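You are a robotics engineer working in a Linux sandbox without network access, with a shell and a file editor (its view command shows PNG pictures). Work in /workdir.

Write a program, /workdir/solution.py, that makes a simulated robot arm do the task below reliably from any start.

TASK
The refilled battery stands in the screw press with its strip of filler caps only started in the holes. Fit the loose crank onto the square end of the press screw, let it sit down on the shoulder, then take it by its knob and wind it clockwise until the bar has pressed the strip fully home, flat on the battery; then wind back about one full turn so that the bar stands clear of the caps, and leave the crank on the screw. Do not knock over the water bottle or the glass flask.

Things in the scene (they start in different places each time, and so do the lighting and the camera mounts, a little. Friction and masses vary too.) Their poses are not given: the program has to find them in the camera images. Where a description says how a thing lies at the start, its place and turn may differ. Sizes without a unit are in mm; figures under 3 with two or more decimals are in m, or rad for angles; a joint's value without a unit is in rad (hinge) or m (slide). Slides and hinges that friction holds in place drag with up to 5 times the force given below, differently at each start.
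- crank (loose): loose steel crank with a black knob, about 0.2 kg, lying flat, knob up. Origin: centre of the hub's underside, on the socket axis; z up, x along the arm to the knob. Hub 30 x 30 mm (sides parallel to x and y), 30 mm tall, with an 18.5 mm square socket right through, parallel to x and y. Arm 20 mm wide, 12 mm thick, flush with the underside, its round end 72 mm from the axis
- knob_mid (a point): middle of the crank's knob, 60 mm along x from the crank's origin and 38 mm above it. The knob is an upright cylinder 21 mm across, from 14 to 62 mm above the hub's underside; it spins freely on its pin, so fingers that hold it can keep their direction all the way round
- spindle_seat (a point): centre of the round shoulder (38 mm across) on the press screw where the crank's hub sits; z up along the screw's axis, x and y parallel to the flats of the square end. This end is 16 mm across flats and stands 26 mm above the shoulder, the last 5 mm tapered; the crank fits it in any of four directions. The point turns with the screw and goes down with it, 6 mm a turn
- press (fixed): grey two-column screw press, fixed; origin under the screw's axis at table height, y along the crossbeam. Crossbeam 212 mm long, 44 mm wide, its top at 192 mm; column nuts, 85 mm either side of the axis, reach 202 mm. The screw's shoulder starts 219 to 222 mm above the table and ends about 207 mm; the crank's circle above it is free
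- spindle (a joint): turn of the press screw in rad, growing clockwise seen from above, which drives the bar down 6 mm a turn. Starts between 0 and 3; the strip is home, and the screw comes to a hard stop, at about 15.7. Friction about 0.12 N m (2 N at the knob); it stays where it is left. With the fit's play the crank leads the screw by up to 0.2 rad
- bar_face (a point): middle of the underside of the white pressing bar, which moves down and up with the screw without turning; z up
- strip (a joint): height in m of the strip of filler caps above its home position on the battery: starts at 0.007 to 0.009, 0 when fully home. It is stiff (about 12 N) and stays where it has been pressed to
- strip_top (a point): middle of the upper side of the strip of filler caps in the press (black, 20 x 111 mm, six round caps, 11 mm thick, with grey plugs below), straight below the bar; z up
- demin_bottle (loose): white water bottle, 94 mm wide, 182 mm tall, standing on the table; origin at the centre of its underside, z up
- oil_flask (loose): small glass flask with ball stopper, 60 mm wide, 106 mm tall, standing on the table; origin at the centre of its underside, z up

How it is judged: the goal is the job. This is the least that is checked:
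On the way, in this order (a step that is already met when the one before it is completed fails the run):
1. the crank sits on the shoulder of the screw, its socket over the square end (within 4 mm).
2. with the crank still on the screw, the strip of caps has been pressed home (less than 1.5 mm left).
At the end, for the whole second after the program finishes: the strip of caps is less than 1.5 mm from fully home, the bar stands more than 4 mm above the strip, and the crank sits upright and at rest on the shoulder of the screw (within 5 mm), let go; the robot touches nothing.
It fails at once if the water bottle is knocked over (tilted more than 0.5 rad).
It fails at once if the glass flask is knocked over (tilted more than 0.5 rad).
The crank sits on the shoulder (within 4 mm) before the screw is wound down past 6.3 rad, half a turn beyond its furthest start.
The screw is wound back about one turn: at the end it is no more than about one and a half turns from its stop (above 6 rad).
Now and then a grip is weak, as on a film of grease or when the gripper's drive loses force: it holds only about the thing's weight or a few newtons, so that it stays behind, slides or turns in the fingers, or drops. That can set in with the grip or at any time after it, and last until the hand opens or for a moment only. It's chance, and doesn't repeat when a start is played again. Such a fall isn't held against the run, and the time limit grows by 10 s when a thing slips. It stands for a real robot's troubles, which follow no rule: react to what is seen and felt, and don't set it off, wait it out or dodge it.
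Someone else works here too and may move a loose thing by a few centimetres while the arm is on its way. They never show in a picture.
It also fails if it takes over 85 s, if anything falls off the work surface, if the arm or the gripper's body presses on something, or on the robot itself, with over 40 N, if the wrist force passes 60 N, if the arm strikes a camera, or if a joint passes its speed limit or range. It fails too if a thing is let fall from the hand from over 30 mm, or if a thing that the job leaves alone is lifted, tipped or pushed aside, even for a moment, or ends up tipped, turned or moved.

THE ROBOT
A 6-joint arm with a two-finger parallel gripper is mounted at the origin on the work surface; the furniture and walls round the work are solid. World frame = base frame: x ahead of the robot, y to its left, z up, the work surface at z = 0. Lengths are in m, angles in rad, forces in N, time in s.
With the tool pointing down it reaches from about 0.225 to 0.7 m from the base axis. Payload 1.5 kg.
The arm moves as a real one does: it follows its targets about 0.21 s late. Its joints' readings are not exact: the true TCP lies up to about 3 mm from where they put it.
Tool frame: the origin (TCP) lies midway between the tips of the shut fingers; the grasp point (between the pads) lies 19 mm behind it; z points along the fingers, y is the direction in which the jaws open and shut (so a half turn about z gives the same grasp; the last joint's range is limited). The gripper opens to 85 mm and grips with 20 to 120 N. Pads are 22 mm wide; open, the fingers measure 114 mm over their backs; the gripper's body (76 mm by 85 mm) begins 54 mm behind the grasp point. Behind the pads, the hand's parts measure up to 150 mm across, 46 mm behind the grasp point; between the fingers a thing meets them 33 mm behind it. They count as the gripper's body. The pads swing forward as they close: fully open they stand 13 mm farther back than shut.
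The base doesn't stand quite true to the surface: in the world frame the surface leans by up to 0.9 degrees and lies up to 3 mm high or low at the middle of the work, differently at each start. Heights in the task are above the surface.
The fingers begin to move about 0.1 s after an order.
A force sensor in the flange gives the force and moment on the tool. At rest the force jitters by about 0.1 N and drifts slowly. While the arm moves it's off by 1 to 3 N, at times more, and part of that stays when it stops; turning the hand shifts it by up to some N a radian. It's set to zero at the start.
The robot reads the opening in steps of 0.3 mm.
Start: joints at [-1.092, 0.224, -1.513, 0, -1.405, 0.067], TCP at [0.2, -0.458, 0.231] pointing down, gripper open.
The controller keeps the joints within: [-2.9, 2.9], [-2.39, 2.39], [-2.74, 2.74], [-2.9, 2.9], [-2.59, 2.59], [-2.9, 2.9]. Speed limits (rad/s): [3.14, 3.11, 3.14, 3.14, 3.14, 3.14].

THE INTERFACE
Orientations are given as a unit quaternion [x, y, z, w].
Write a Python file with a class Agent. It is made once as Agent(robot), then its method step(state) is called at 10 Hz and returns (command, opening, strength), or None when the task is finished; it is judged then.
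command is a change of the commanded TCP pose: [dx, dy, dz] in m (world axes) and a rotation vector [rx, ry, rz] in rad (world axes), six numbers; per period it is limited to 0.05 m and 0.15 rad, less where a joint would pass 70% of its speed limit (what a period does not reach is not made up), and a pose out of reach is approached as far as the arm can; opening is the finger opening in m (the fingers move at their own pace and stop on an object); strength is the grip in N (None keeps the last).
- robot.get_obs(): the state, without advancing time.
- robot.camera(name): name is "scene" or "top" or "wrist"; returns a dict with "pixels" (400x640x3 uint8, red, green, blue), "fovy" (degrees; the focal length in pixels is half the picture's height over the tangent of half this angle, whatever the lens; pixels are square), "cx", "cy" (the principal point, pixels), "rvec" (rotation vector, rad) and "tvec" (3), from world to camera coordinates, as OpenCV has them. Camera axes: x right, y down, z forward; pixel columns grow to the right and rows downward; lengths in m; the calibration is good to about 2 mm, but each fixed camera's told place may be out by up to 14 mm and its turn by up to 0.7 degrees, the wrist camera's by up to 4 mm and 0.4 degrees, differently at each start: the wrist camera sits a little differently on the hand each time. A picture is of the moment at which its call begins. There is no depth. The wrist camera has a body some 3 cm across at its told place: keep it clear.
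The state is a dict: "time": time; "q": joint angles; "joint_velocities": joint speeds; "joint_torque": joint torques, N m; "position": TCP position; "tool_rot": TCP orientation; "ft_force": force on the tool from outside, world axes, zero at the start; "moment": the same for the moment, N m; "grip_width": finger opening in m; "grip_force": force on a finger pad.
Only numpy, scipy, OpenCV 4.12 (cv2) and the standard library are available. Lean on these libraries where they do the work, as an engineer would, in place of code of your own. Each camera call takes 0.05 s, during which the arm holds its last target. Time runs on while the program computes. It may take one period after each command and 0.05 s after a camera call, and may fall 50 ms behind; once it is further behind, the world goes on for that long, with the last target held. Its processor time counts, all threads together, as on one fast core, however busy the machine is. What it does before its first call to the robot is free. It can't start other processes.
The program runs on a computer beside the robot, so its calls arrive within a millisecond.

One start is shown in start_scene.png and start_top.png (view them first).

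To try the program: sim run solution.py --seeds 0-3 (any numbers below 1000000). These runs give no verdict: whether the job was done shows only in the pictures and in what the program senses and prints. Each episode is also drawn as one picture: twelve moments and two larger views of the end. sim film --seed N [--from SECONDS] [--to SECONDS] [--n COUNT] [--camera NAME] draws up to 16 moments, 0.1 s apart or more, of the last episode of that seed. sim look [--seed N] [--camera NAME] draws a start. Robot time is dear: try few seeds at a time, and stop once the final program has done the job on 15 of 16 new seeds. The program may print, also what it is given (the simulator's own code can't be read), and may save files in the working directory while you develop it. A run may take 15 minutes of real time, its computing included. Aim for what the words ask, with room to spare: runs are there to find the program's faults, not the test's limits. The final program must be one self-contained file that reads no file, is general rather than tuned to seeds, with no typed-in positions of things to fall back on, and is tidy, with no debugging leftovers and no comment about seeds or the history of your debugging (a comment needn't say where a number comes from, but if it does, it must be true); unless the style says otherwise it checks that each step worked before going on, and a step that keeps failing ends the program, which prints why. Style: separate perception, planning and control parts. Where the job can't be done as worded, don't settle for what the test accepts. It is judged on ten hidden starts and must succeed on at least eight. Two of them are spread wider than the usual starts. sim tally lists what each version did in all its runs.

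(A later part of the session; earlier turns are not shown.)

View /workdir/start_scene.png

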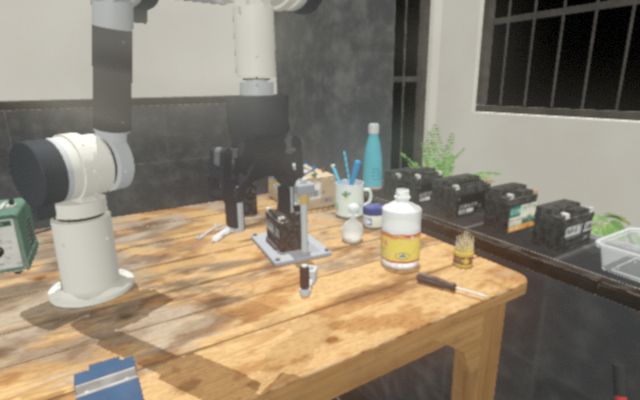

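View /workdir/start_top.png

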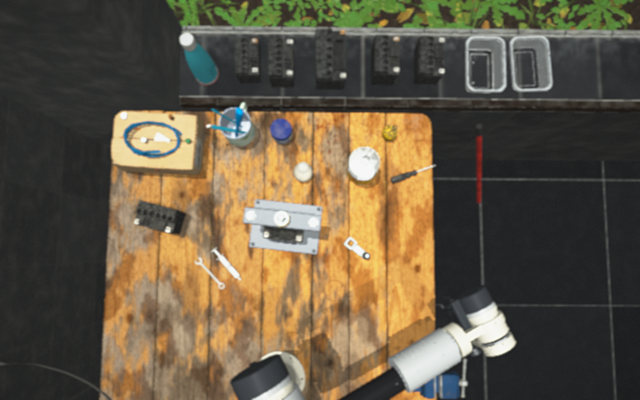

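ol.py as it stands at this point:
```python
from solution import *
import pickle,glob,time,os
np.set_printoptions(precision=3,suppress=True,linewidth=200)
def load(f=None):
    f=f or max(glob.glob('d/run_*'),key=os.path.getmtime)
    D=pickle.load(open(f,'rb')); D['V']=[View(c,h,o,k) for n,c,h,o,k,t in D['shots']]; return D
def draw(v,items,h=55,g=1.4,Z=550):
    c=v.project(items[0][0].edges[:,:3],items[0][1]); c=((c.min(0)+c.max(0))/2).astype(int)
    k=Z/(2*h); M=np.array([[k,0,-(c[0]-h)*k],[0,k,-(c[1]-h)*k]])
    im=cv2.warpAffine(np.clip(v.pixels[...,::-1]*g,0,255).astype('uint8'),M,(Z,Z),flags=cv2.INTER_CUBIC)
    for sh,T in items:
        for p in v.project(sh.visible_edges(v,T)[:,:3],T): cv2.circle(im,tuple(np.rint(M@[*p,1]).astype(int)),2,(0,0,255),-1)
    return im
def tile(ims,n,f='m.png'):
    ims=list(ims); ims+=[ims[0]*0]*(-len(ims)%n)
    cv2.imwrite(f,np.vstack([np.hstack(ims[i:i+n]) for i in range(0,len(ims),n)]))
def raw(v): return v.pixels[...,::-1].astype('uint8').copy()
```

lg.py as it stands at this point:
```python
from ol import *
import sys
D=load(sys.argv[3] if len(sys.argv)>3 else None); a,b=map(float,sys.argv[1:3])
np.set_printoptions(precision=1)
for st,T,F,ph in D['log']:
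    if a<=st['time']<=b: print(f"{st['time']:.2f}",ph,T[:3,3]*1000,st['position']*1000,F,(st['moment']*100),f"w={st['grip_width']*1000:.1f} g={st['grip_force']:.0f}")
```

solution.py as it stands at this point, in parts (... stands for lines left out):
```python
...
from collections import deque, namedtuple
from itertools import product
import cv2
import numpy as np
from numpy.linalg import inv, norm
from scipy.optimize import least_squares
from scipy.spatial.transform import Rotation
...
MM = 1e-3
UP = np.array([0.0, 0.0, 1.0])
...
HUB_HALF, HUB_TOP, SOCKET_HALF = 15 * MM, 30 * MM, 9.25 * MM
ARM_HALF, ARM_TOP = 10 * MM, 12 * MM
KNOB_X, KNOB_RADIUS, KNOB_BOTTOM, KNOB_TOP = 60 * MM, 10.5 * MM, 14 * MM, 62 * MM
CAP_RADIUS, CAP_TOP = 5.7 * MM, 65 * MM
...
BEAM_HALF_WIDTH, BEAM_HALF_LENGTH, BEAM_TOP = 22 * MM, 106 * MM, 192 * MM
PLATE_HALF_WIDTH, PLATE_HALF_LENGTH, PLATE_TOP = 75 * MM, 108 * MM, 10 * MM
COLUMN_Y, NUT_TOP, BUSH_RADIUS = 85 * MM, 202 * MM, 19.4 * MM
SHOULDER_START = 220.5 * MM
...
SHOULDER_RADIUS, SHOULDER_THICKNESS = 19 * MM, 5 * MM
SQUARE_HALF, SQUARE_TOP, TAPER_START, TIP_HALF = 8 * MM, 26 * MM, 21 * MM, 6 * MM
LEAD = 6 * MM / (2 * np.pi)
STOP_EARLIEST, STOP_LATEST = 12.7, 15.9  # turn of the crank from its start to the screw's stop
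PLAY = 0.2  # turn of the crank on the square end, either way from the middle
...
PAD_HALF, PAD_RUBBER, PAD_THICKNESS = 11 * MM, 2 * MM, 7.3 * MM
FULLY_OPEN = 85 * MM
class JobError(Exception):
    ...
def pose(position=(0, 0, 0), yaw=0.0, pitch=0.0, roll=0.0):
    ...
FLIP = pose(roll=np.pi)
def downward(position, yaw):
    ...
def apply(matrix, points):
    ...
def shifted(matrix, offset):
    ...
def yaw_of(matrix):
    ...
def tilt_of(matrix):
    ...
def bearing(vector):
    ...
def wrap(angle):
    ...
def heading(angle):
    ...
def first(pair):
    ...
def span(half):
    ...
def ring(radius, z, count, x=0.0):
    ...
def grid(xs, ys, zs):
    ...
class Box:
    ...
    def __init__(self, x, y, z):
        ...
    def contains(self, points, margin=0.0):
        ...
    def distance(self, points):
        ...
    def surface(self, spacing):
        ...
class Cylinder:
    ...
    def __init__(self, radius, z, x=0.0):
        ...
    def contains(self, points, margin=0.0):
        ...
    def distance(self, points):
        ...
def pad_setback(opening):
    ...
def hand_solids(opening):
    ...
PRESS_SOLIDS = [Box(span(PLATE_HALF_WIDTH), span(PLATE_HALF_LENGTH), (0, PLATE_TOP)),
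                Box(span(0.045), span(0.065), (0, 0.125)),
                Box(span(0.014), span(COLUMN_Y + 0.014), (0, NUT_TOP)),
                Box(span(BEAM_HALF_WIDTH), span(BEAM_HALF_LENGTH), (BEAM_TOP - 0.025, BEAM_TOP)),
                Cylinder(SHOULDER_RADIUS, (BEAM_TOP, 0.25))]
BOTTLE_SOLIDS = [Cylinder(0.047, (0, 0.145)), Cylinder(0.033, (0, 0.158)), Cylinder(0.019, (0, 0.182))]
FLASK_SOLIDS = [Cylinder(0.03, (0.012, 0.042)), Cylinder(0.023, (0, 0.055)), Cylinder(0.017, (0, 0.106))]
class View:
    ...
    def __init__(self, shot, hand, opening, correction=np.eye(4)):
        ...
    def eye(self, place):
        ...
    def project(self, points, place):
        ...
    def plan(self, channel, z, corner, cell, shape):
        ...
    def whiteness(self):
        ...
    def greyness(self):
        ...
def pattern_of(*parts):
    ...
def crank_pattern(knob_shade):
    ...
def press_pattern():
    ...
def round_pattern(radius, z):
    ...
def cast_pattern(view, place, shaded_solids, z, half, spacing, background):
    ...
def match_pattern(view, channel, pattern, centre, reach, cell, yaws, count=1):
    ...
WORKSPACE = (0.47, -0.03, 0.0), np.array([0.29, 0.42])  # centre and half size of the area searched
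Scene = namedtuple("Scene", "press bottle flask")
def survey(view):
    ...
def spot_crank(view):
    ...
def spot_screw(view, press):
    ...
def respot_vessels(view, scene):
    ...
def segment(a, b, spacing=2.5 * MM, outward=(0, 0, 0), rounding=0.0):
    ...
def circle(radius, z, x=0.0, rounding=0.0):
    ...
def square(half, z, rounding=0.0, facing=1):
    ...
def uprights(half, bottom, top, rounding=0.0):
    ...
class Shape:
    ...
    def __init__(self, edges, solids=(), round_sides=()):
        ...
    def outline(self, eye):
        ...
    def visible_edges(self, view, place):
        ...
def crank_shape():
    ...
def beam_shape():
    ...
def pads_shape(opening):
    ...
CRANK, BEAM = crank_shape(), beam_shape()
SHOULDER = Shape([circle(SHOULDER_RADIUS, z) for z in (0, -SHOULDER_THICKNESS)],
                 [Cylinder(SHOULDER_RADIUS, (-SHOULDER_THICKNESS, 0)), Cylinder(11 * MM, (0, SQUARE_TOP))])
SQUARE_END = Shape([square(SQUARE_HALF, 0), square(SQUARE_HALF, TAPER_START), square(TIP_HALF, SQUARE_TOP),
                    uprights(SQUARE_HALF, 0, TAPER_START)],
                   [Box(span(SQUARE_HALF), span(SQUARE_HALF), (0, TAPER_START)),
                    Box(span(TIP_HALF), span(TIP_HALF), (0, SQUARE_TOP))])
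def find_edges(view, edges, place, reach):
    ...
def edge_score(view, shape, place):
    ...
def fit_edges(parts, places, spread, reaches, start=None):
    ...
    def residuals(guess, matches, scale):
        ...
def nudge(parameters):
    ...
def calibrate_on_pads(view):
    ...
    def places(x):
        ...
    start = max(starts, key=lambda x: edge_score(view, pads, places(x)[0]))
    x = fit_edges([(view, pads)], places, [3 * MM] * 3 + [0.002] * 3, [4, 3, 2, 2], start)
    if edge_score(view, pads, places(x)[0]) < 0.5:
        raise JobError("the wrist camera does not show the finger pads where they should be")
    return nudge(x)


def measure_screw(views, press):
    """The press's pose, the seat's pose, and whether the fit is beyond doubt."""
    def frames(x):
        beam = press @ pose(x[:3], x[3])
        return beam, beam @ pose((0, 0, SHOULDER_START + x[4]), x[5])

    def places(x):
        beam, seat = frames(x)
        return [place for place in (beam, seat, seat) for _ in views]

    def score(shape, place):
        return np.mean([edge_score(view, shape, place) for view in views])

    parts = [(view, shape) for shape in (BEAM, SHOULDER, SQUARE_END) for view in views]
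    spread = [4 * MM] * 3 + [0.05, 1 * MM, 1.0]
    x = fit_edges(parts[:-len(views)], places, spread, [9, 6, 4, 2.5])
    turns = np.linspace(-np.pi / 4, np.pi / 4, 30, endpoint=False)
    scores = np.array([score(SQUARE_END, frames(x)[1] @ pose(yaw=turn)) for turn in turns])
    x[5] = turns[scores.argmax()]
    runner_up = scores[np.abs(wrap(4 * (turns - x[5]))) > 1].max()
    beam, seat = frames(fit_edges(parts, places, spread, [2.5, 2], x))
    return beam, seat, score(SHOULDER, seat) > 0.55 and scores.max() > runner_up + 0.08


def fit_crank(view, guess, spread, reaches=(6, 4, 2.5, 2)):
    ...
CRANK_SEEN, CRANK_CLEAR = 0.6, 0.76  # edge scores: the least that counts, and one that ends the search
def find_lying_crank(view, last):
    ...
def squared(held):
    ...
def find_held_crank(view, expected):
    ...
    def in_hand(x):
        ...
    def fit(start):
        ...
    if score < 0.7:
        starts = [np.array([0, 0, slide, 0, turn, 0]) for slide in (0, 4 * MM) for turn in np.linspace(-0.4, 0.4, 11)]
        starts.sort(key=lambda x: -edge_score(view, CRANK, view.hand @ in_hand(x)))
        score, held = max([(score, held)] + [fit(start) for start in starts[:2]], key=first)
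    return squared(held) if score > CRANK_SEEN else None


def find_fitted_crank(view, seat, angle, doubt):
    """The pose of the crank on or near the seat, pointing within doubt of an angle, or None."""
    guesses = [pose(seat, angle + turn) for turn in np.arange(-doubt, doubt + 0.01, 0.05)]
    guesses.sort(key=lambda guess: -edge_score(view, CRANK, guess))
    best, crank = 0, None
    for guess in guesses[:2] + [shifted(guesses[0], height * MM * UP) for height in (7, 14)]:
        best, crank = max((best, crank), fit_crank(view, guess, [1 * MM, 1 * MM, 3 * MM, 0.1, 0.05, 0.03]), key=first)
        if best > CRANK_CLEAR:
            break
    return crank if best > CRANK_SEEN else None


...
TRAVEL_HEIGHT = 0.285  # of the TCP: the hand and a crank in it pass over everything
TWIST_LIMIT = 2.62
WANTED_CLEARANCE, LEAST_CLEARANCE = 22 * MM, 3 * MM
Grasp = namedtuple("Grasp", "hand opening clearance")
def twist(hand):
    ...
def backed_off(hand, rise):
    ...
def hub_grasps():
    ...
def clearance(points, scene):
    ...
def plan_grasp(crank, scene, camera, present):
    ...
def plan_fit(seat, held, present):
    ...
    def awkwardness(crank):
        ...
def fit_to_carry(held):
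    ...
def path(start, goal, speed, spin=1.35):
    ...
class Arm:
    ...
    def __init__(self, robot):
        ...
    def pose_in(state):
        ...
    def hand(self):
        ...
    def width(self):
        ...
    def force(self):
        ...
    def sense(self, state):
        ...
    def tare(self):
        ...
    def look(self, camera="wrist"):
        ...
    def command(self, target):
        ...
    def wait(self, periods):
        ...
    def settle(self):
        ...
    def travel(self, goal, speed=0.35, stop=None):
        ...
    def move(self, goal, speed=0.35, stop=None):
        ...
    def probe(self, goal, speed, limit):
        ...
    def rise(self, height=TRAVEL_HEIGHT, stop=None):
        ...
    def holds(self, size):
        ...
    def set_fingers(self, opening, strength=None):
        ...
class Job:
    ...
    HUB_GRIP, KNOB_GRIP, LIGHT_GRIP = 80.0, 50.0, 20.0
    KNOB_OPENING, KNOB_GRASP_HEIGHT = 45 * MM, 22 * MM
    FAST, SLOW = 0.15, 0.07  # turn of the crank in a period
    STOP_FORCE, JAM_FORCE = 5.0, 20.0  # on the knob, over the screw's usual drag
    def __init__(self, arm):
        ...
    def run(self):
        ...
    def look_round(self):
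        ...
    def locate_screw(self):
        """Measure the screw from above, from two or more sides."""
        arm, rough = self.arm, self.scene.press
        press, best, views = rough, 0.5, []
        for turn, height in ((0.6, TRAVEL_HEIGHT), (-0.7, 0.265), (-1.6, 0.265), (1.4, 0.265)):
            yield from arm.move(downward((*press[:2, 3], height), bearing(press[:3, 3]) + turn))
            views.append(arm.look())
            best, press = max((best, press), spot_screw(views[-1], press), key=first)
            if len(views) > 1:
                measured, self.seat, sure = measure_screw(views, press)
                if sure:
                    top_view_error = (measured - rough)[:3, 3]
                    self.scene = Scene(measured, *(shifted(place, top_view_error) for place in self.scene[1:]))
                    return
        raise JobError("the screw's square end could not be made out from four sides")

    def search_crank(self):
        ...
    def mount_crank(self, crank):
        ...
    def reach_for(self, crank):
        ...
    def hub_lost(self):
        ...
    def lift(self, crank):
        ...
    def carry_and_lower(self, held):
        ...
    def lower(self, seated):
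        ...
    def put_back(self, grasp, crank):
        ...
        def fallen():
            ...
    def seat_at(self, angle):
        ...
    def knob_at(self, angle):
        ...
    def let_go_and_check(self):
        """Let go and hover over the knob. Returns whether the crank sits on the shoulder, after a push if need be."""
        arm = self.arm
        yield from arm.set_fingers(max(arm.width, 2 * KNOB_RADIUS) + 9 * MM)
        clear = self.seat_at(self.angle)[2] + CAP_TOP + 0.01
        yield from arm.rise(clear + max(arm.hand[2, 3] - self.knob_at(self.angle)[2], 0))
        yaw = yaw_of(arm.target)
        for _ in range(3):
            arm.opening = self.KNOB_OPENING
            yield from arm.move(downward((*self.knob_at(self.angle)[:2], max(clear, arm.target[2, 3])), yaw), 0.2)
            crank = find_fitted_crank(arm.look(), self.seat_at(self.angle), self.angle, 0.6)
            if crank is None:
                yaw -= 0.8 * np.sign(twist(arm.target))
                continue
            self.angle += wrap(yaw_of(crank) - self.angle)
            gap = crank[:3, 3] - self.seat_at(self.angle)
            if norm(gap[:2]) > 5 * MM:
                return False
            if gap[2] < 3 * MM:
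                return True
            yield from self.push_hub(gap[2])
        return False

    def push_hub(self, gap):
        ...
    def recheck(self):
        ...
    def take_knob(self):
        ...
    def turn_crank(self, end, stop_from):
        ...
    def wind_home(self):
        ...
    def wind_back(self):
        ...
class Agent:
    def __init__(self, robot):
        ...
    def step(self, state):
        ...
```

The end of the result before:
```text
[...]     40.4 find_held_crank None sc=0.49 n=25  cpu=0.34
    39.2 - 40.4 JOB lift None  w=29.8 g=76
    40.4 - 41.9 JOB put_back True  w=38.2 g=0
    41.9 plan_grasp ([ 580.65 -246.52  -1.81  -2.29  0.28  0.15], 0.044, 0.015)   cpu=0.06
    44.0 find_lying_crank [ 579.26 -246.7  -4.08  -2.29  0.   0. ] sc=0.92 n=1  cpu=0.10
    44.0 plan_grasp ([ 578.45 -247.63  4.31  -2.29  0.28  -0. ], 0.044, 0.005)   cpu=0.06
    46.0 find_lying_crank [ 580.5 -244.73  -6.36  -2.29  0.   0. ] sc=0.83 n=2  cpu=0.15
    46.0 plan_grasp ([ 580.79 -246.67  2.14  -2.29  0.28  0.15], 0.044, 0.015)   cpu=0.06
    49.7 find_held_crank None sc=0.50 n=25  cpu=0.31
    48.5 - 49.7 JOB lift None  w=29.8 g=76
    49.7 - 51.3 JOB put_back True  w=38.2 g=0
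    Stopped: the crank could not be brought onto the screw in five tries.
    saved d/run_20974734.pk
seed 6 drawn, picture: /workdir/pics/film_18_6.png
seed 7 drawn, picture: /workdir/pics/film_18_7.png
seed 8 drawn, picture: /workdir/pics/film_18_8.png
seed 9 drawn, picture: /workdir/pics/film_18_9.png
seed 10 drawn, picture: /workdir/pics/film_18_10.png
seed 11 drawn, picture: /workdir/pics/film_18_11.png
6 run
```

```bash
cd /workdir; cat > t14.py <<'E'
from ol import *
import sys
D=load('d/run_20915871.pk'); V=D['V']; B,se,_=[r for n,i,r in D['calls'] if n=='measure_screw'][-1]
np.set_printoptions(precision=2)
for v in V[2:4]: print(np.array([edge_score(v,SQUARE_END,se@pose(yaw=a)) for a in np.arange(-.8,.8,.1)]))
o=[draw(v,[(SHOULDER,se),(SQUARE_END,se)],45,Z=520) for v in V[2:4]]+[draw(v,[(Shape([SHOULDER.edges]),se)],45,Z=520,g=1.7) for v in V[2:4]]
D=load('d/run_20974734.pk'); V=D['V']; o+=[cv2.resize(raw(V[6])[60:400,180:520],(520,520))]
D=load('d/run_20915795.pk'); V=D['V']; o+=[draw(V[i],[(CRANK,r)],115,Z=520) for n,i,r in D['calls'] if n=='find_fitted_crank'][:1]
tile(o,3)
for st,T,F,ph in D['log']:
    if norm(F)>18: print(round(st['time'],2),ph,F,T[:3,3]*1e3,st['position']*1e3)
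E
python3 t14.py; python3 lg.py 11 12.4 d/run_20974734.pk
```

View /workdir/m.png

```text
[0.33 0.3  0.33 0.34 0.36 0.32 0.28 0.29 0.3  0.25 0.25 0.3  0.36 0.31 0.31 0.31]
[0.38 0.37 0.39 0.38 0.42 0.46 0.53 0.67 0.79 0.69 0.52 0.42 0.43 0.49 0.46 0.33]
10.11 lift [-0.17 -0.75 20.21] [ 429.59 -196.59    7.52] [ 430.02 -197.17    8.55]
10.21 lift [-0.26 -0.97 20.4 ] [ 429.59 -196.59   12.52] [ 430.02 -197.17    8.55]
10.31 lift [-0.35 -1.11 20.42] [ 429.59 -196.59   22.52] [ 430.02 -197.18    8.55]
16.01  [-3.81  1.8  23.63] [476.26  20.08 228.81] [476.97  19.51 228.7 ]
16.11  [-3.77  2.17 23.4 ] [476.26  20.08 228.81] [477.    19.5  228.71]
21.3 turn_crank [-1.72 -9.43 20.22] [416.91  -1.22 241.9 ] [435.56 -24.72 243.35]
21.4 turn_crank [ -5.41 -11.47  23.56] [414.06   7.15 241.75] [429.3  -18.98 243.54]
21.5 turn_crank [-10.49 -13.12  26.92] [412.36  15.74 241.61] [424.02 -12.54 243.65]
21.6 turn_crank [-15.37 -14.75  29.16] [411.92  24.48 241.47] [419.46  -5.35 243.48]
21.7 turn_crank [-20.27 -11.41  31.21] [412.79  33.18 241.32] [415.75   2.93 243.43]
21.8 turn_crank [-22.06  -8.14  31.62] [414.95  41.67 241.18] [413.23  11.7  243.13]
21.9 turn_crank [-24.58  -4.55  33.74] [418.36  49.73 241.04] [412.22  20.71 243.07]
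22.0 turn_crank [-9.45 -1.7  23.1 ] [423.24  57.14 240.89] [411.99  29.67 242.99]
22.1 turn_crank [-10.66  -0.81  25.48] [429.15  63.75 240.75] [413.01  38.27 242.37]
22.2 turn_crank [-12.98   1.39  27.19] [435.9   69.45 240.61] [416.16  46.93 242.34]
22.3 turn_crank [-14.5    4.64  26.95] [443.35  74.13 240.47] [420.61  55.15 242.25]
22.4 turn_crank [-13.74   6.51  26.05] [451.42  77.64 240.32] [426.25  62.54 242.17]
22.5 turn_crank [-12.35   8.29  25.88] [459.94  79.89 240.18] [432.9   68.96 242.1 ]
22.6 turn_crank [-10.27  10.23  24.5 ] [468.7   80.84 240.04] [440.48  74.28 242.  ]
22.7 turn_crank [-9.34 12.25 23.71] [477.5   80.5  239.89] [448.81  78.41 241.88]
22.8 turn_crank [-6.52 12.63 22.91] [486.15  78.81 239.75] [457.77  81.24 241.72]
22.9 turn_crank [-3.44  1.94 19.99] [494.47  75.39 239.61] [466.91  83.15 241.37]
23.0 turn_crank [-2.99  0.71 20.62] [502.18  70.76 239.46] [476.32  83.19 241.03]
23.1 turn_crank [-2.99  0.89 19.35] [509.11  65.03 239.32] [485.48  81.68 240.76]
23.2 turn_crank [-2.14  2.35 18.93] [515.1   58.33 239.18] [493.88  78.89 240.58]
25.6 turn_crank [-2.59 -7.85 17.91] [411.94   8.38 235.74] [426.25 -16.9  236.67]
25.7 turn_crank [-7.28 -8.82 21.1 ] [410.54  17.12 235.6 ] [421.15 -10.12 236.68]
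25.8 turn_crank [-12.17  -9.85  23.99] [410.32  25.9  235.45] [417.11  -2.7  236.64]
25.9 turn_crank [-16.1   -9.55  26.38] [411.33  34.6  235.31] [413.95   5.55 236.6 ]
26.0 turn_crank [-17.97  -7.31  27.55] [413.64  43.06 235.17] [411.98  14.36 236.56]
26.1 turn_crank [-17.47  -4.42  27.06] [417.18  51.08 235.02] [411.29  23.34 236.52]
26.2 turn_crank [-4.59 -2.9  21.82] [422.39  58.37 234.88] [411.44  32.02 236.46]
26.3 turn_crank [-5.24 -2.71 20.84] [428.63  64.8  234.74] [413.16  40.33 236.21]
26.4 turn_crank [-10.8    0.7   23.37] [435.56  70.34 234.59] [416.44  48.42 236.1 ]
26.5 turn_crank [-12.8    3.7   24.97] [443.16  74.85 234.45] [421.08  56.46 236.  ]
26.6 turn_crank [-12.32   6.59  25.84] [451.32  78.19 234.31] [426.96  63.78 235.94]
26.7 turn_crank [-10.92   8.6   25.65] [459.9   80.29 234.16] [433.83  70.06 235.85]
26.8 turn_crank [-9.66  9.55 24.33] [468.7   81.06 234.02] [441.59  75.21 235.78]
26.9 turn_crank [-8.44 10.83 22.83] [477.52  80.5  233.88] [450.07  79.12 235.68]
27.0 turn_crank [-5.57 10.37 20.67] [486.17  78.57 233.73] [459.14  81.75 235.56]
27.1 turn_crank [-3.34  0.37 19.53] [494.43  75.   233.59] [468.31  83.4  235.19]
27.2 turn_crank [-3.61 -0.55 19.52] [502.06  70.25 233.45] [476.84  83.2  234.92]
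27.3 turn_crank [-2.43  1.81 20.08] [508.89  64.4  233.3 ] [485.48  81.66 234.74]
27.4 turn_crank [-1.58  4.39 17.96] [514.79  57.65 233.16] [493.94  78.81 234.55]
31.4 turn_crank [-2.01 -8.61 17.06] [413.8    1.59 229.85] [421.8  -11.54 230.65]
31.5 turn_crank [-4.01 -9.77 18.36] [412.41   5.5  229.79] [419.67  -8.24 230.64]
31.6 turn_crank [ -6.04 -10.6   19.09] [411.24   9.47 229.72] [417.75  -4.8  230.61]
31.7 turn_crank [ -7.92 -10.87  20.61] [410.3   13.49 229.65] [416.05  -1.2  230.59]
31.8 turn_crank [-10.21 -11.38  22.14] [409.58  17.55 229.59] [414.57   2.56 230.55]
31.9 turn_crank [-11.71 -10.99  23.15] [409.11  21.64 229.52] [413.29   6.49 230.49]
32.0 turn_crank [-12.22 -10.42  24.14] [408.94  25.75 229.45] [412.27  10.54 230.45]
32.1 turn_crank [-12.76  -9.95  25.43] [409.06  29.87 229.38] [411.5   14.67 230.4 ]
32.2 turn_crank [-13.    -9.61  24.56] [408.16  18.83 229.56] [411.02  18.86 230.36]
32.3 turn_crank [-12.28  -8.56  23.85] [408.16  18.83 229.56] [410.8   22.83 230.34]
32.4 turn_crank [-7.7  -6.86 22.61] [408.16  18.83 229.56] [410.67  23.31 230.34]
32.5 turn_crank [-2.05 -1.59 18.9 ] [408.16  18.83 229.56] [410.53  22.09 230.53]
32.6 turn_crank [-2.03 -0.15 18.31] [408.2   17.03 229.59] [410.54  21.15 230.56]
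35.6 turn_crank [12.42  4.28 13.18] [491.24  76.36 233.72] [517.53  60.83 233.43]
35.7 turn_crank [11.06  6.32 13.81] [482.85  79.11 233.86] [511.24  67.4  233.77]
35.8 turn_crank [10.01  7.88 14.03] [474.14  80.58 234.  ] [504.08  72.93 234.08]
35.9 turn_crank [ 8.79 10.2  16.19] [465.33  80.77 234.14] [496.03  77.42 234.33]
36.0 turn_crank [ 6.56 10.7  16.02] [456.58  79.6  234.29] [487.4   80.62 234.58]
36.1 turn_crank [ 4.7  11.92 18.06] [448.1   77.15 234.43] [478.44  82.45 234.8 ]
36.2 turn_crank [ 3.46 12.37 19.26] [440.09  73.45 234.57] [469.33  82.89 235.03]
36.3 turn_crank [ 1.06 12.25 19.47] [432.72  68.59 234.72] [460.25  81.95 235.24]
36.4 turn_crank [ 0.8   9.01 19.19] [426.21  62.54 234.86] [451.4   79.76 235.42]
36.5 turn_crank [ 2.84  2.51 18.98] [420.79  55.37 235.  ] [443.36  76.73 235.44]
36.6 turn_crank [ 1.31  3.07 18.36] [416.5   47.46 235.15] [436.04  72.25 235.62]
36.7 turn_crank [-0.64  5.74 20.38] [413.37  39.08 235.29] [429.4   66.57 235.81]
36.8 turn_crank [-7.65  9.43 22.54] [411.3   30.51 235.43] [423.77  60.04 235.97]
36.9 turn_crank [-12.61  10.71  25.27] [410.38  21.81 235.58] [419.21  53.01 236.05]
37.0 turn_crank [-14.43   9.95  27.08] [410.75  13.08 235.72] [415.37  44.96 236.15]
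37.1 turn_crank [-18.12   7.43  27.59] [412.42   4.51 235.86] [412.66  36.15 236.21]
37.2 turn_crank [-18.37   4.78  27.24] [415.34  -3.73 236.01] [411.35  27.13 236.29]
37.3 turn_crank [-17.53   1.28  26.58] [419.47 -11.44 236.15] [411.39  18.07 236.32]
37.4 turn_crank [-3.35  2.45 18.99] [425.26 -18.31 236.29] [412.27   9.3  236.34]
37.5 turn_crank [-3.23  1.69 18.  ] [432.02 -24.23 236.44] [414.83   1.16 236.43]
37.6 turn_crank [-9.34 -0.47 20.  ] [438.48 -28.69 236.56] [418.8   -6.63 236.4 ]
37.7 turn_crank [-10.65  -4.53  20.12] [443.56 -31.58 236.66] [424.23 -14.39 236.47]
37.8 turn_crank [-9.63 -6.69 19.45] [444.36 -32.31 236.68] [430.49 -20.97 236.51]
37.9 turn_crank [-8.6  -7.32 18.45] [444.17 -32.6  236.68] [436.58 -25.87 236.51]
38.0 turn_crank [-6.26 -5.68 18.04] [444.07 -32.81 236.68] [440.88 -28.71 236.45]
11.05  [ 580.  -245.2    2.2] [ 579.3 -245.7    4.9] [ 0.5 -1.9  0.1] [-7.6 18.8 -2.9] w=44.1 g=0
11.15  [ 580.  -245.2    2.2] [ 579.7 -245.5    3.5] [ 0.4 -0.9 -0.6] [-7.8 19.7 -2.9] w=44.1 g=0
11.25 lift [ 580.  -245.2    2.2] [ 580.  -245.5    3.1] [ 0.5 -1.4 -0.5] [-7.3 18.5 -2.2] w=44.1 g=0
11.35 lift [ 580.  -245.2    2.2] [ 580.1 -245.5    3. ] [ 0.8 -1.1 -0.3] [-7.2 18.7 -0.8] w=44.1 g=0
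11.45 lift [ 580.  -245.2    2.2] [ 580.3 -245.6    3.3] [-4.6  0.8 16.5] [90.  22.6 14.8] w=31.2 g=40
11.55 lift [ 580.  -245.2    2.2] [ 581.2 -246.     3.8] [ 0.6 -1.5  2.4] [ 4.4 15.7 -0.3] w=29.8 g=76
11.65 lift [ 579.  -245.6    5.5] [ 581.2 -246.     3.8] [ 0.8 -1.5  2.5] [ 6.1 14.6 -0.6] w=29.8 g=76
11.75 lift [ 576.9 -246.4   12.2] [ 581.2 -246.     3.8] [ 0.8 -1.7  2.2] [ 6.7 14.6  0.1] w=29.8 g=76
11.85 lift [ 574.9 -247.1   18.9] [ 581.2 -246.     3.8] [ 0.7 -1.4  2.3] [ 6.  13.2 -0.9] w=29.8 g=76
11.95 lift [ 573.9 -247.5   22.2] [ 581.4 -246.     5.3] [ 1.6 -1.3 -3.4] [-14.5  28.5  -3.4] w=29.5 g=77
12.05 lift [ 573.9 -247.5   22.2] [ 580.3 -244.6   11.3] [ 0.3 -0.5 -3.6] [-10.2  28.8  -2.8] w=29.5 g=77
12.15 lift [ 573.9 -247.5   22.2] [ 578.3 -244.9   17.8] [ 0.9 -0.8 -2.6] [-8.9 29.6 -2.2] w=29.5 g=77
12.25 lift [ 573.9 -247.5   22.2] [ 576.7 -246.2   21.5] [ 0.9 -1.  -3.2] [-9.9 30.1 -2.1] w=29.5 g=77
12.35 lift [ 573.9 -247.5   22.2] [ 575.4 -246.9   22.4] [ 1.3 -1.3 -3.1] [-10.9  30.1  -2.7] w=29.5 g=77
```

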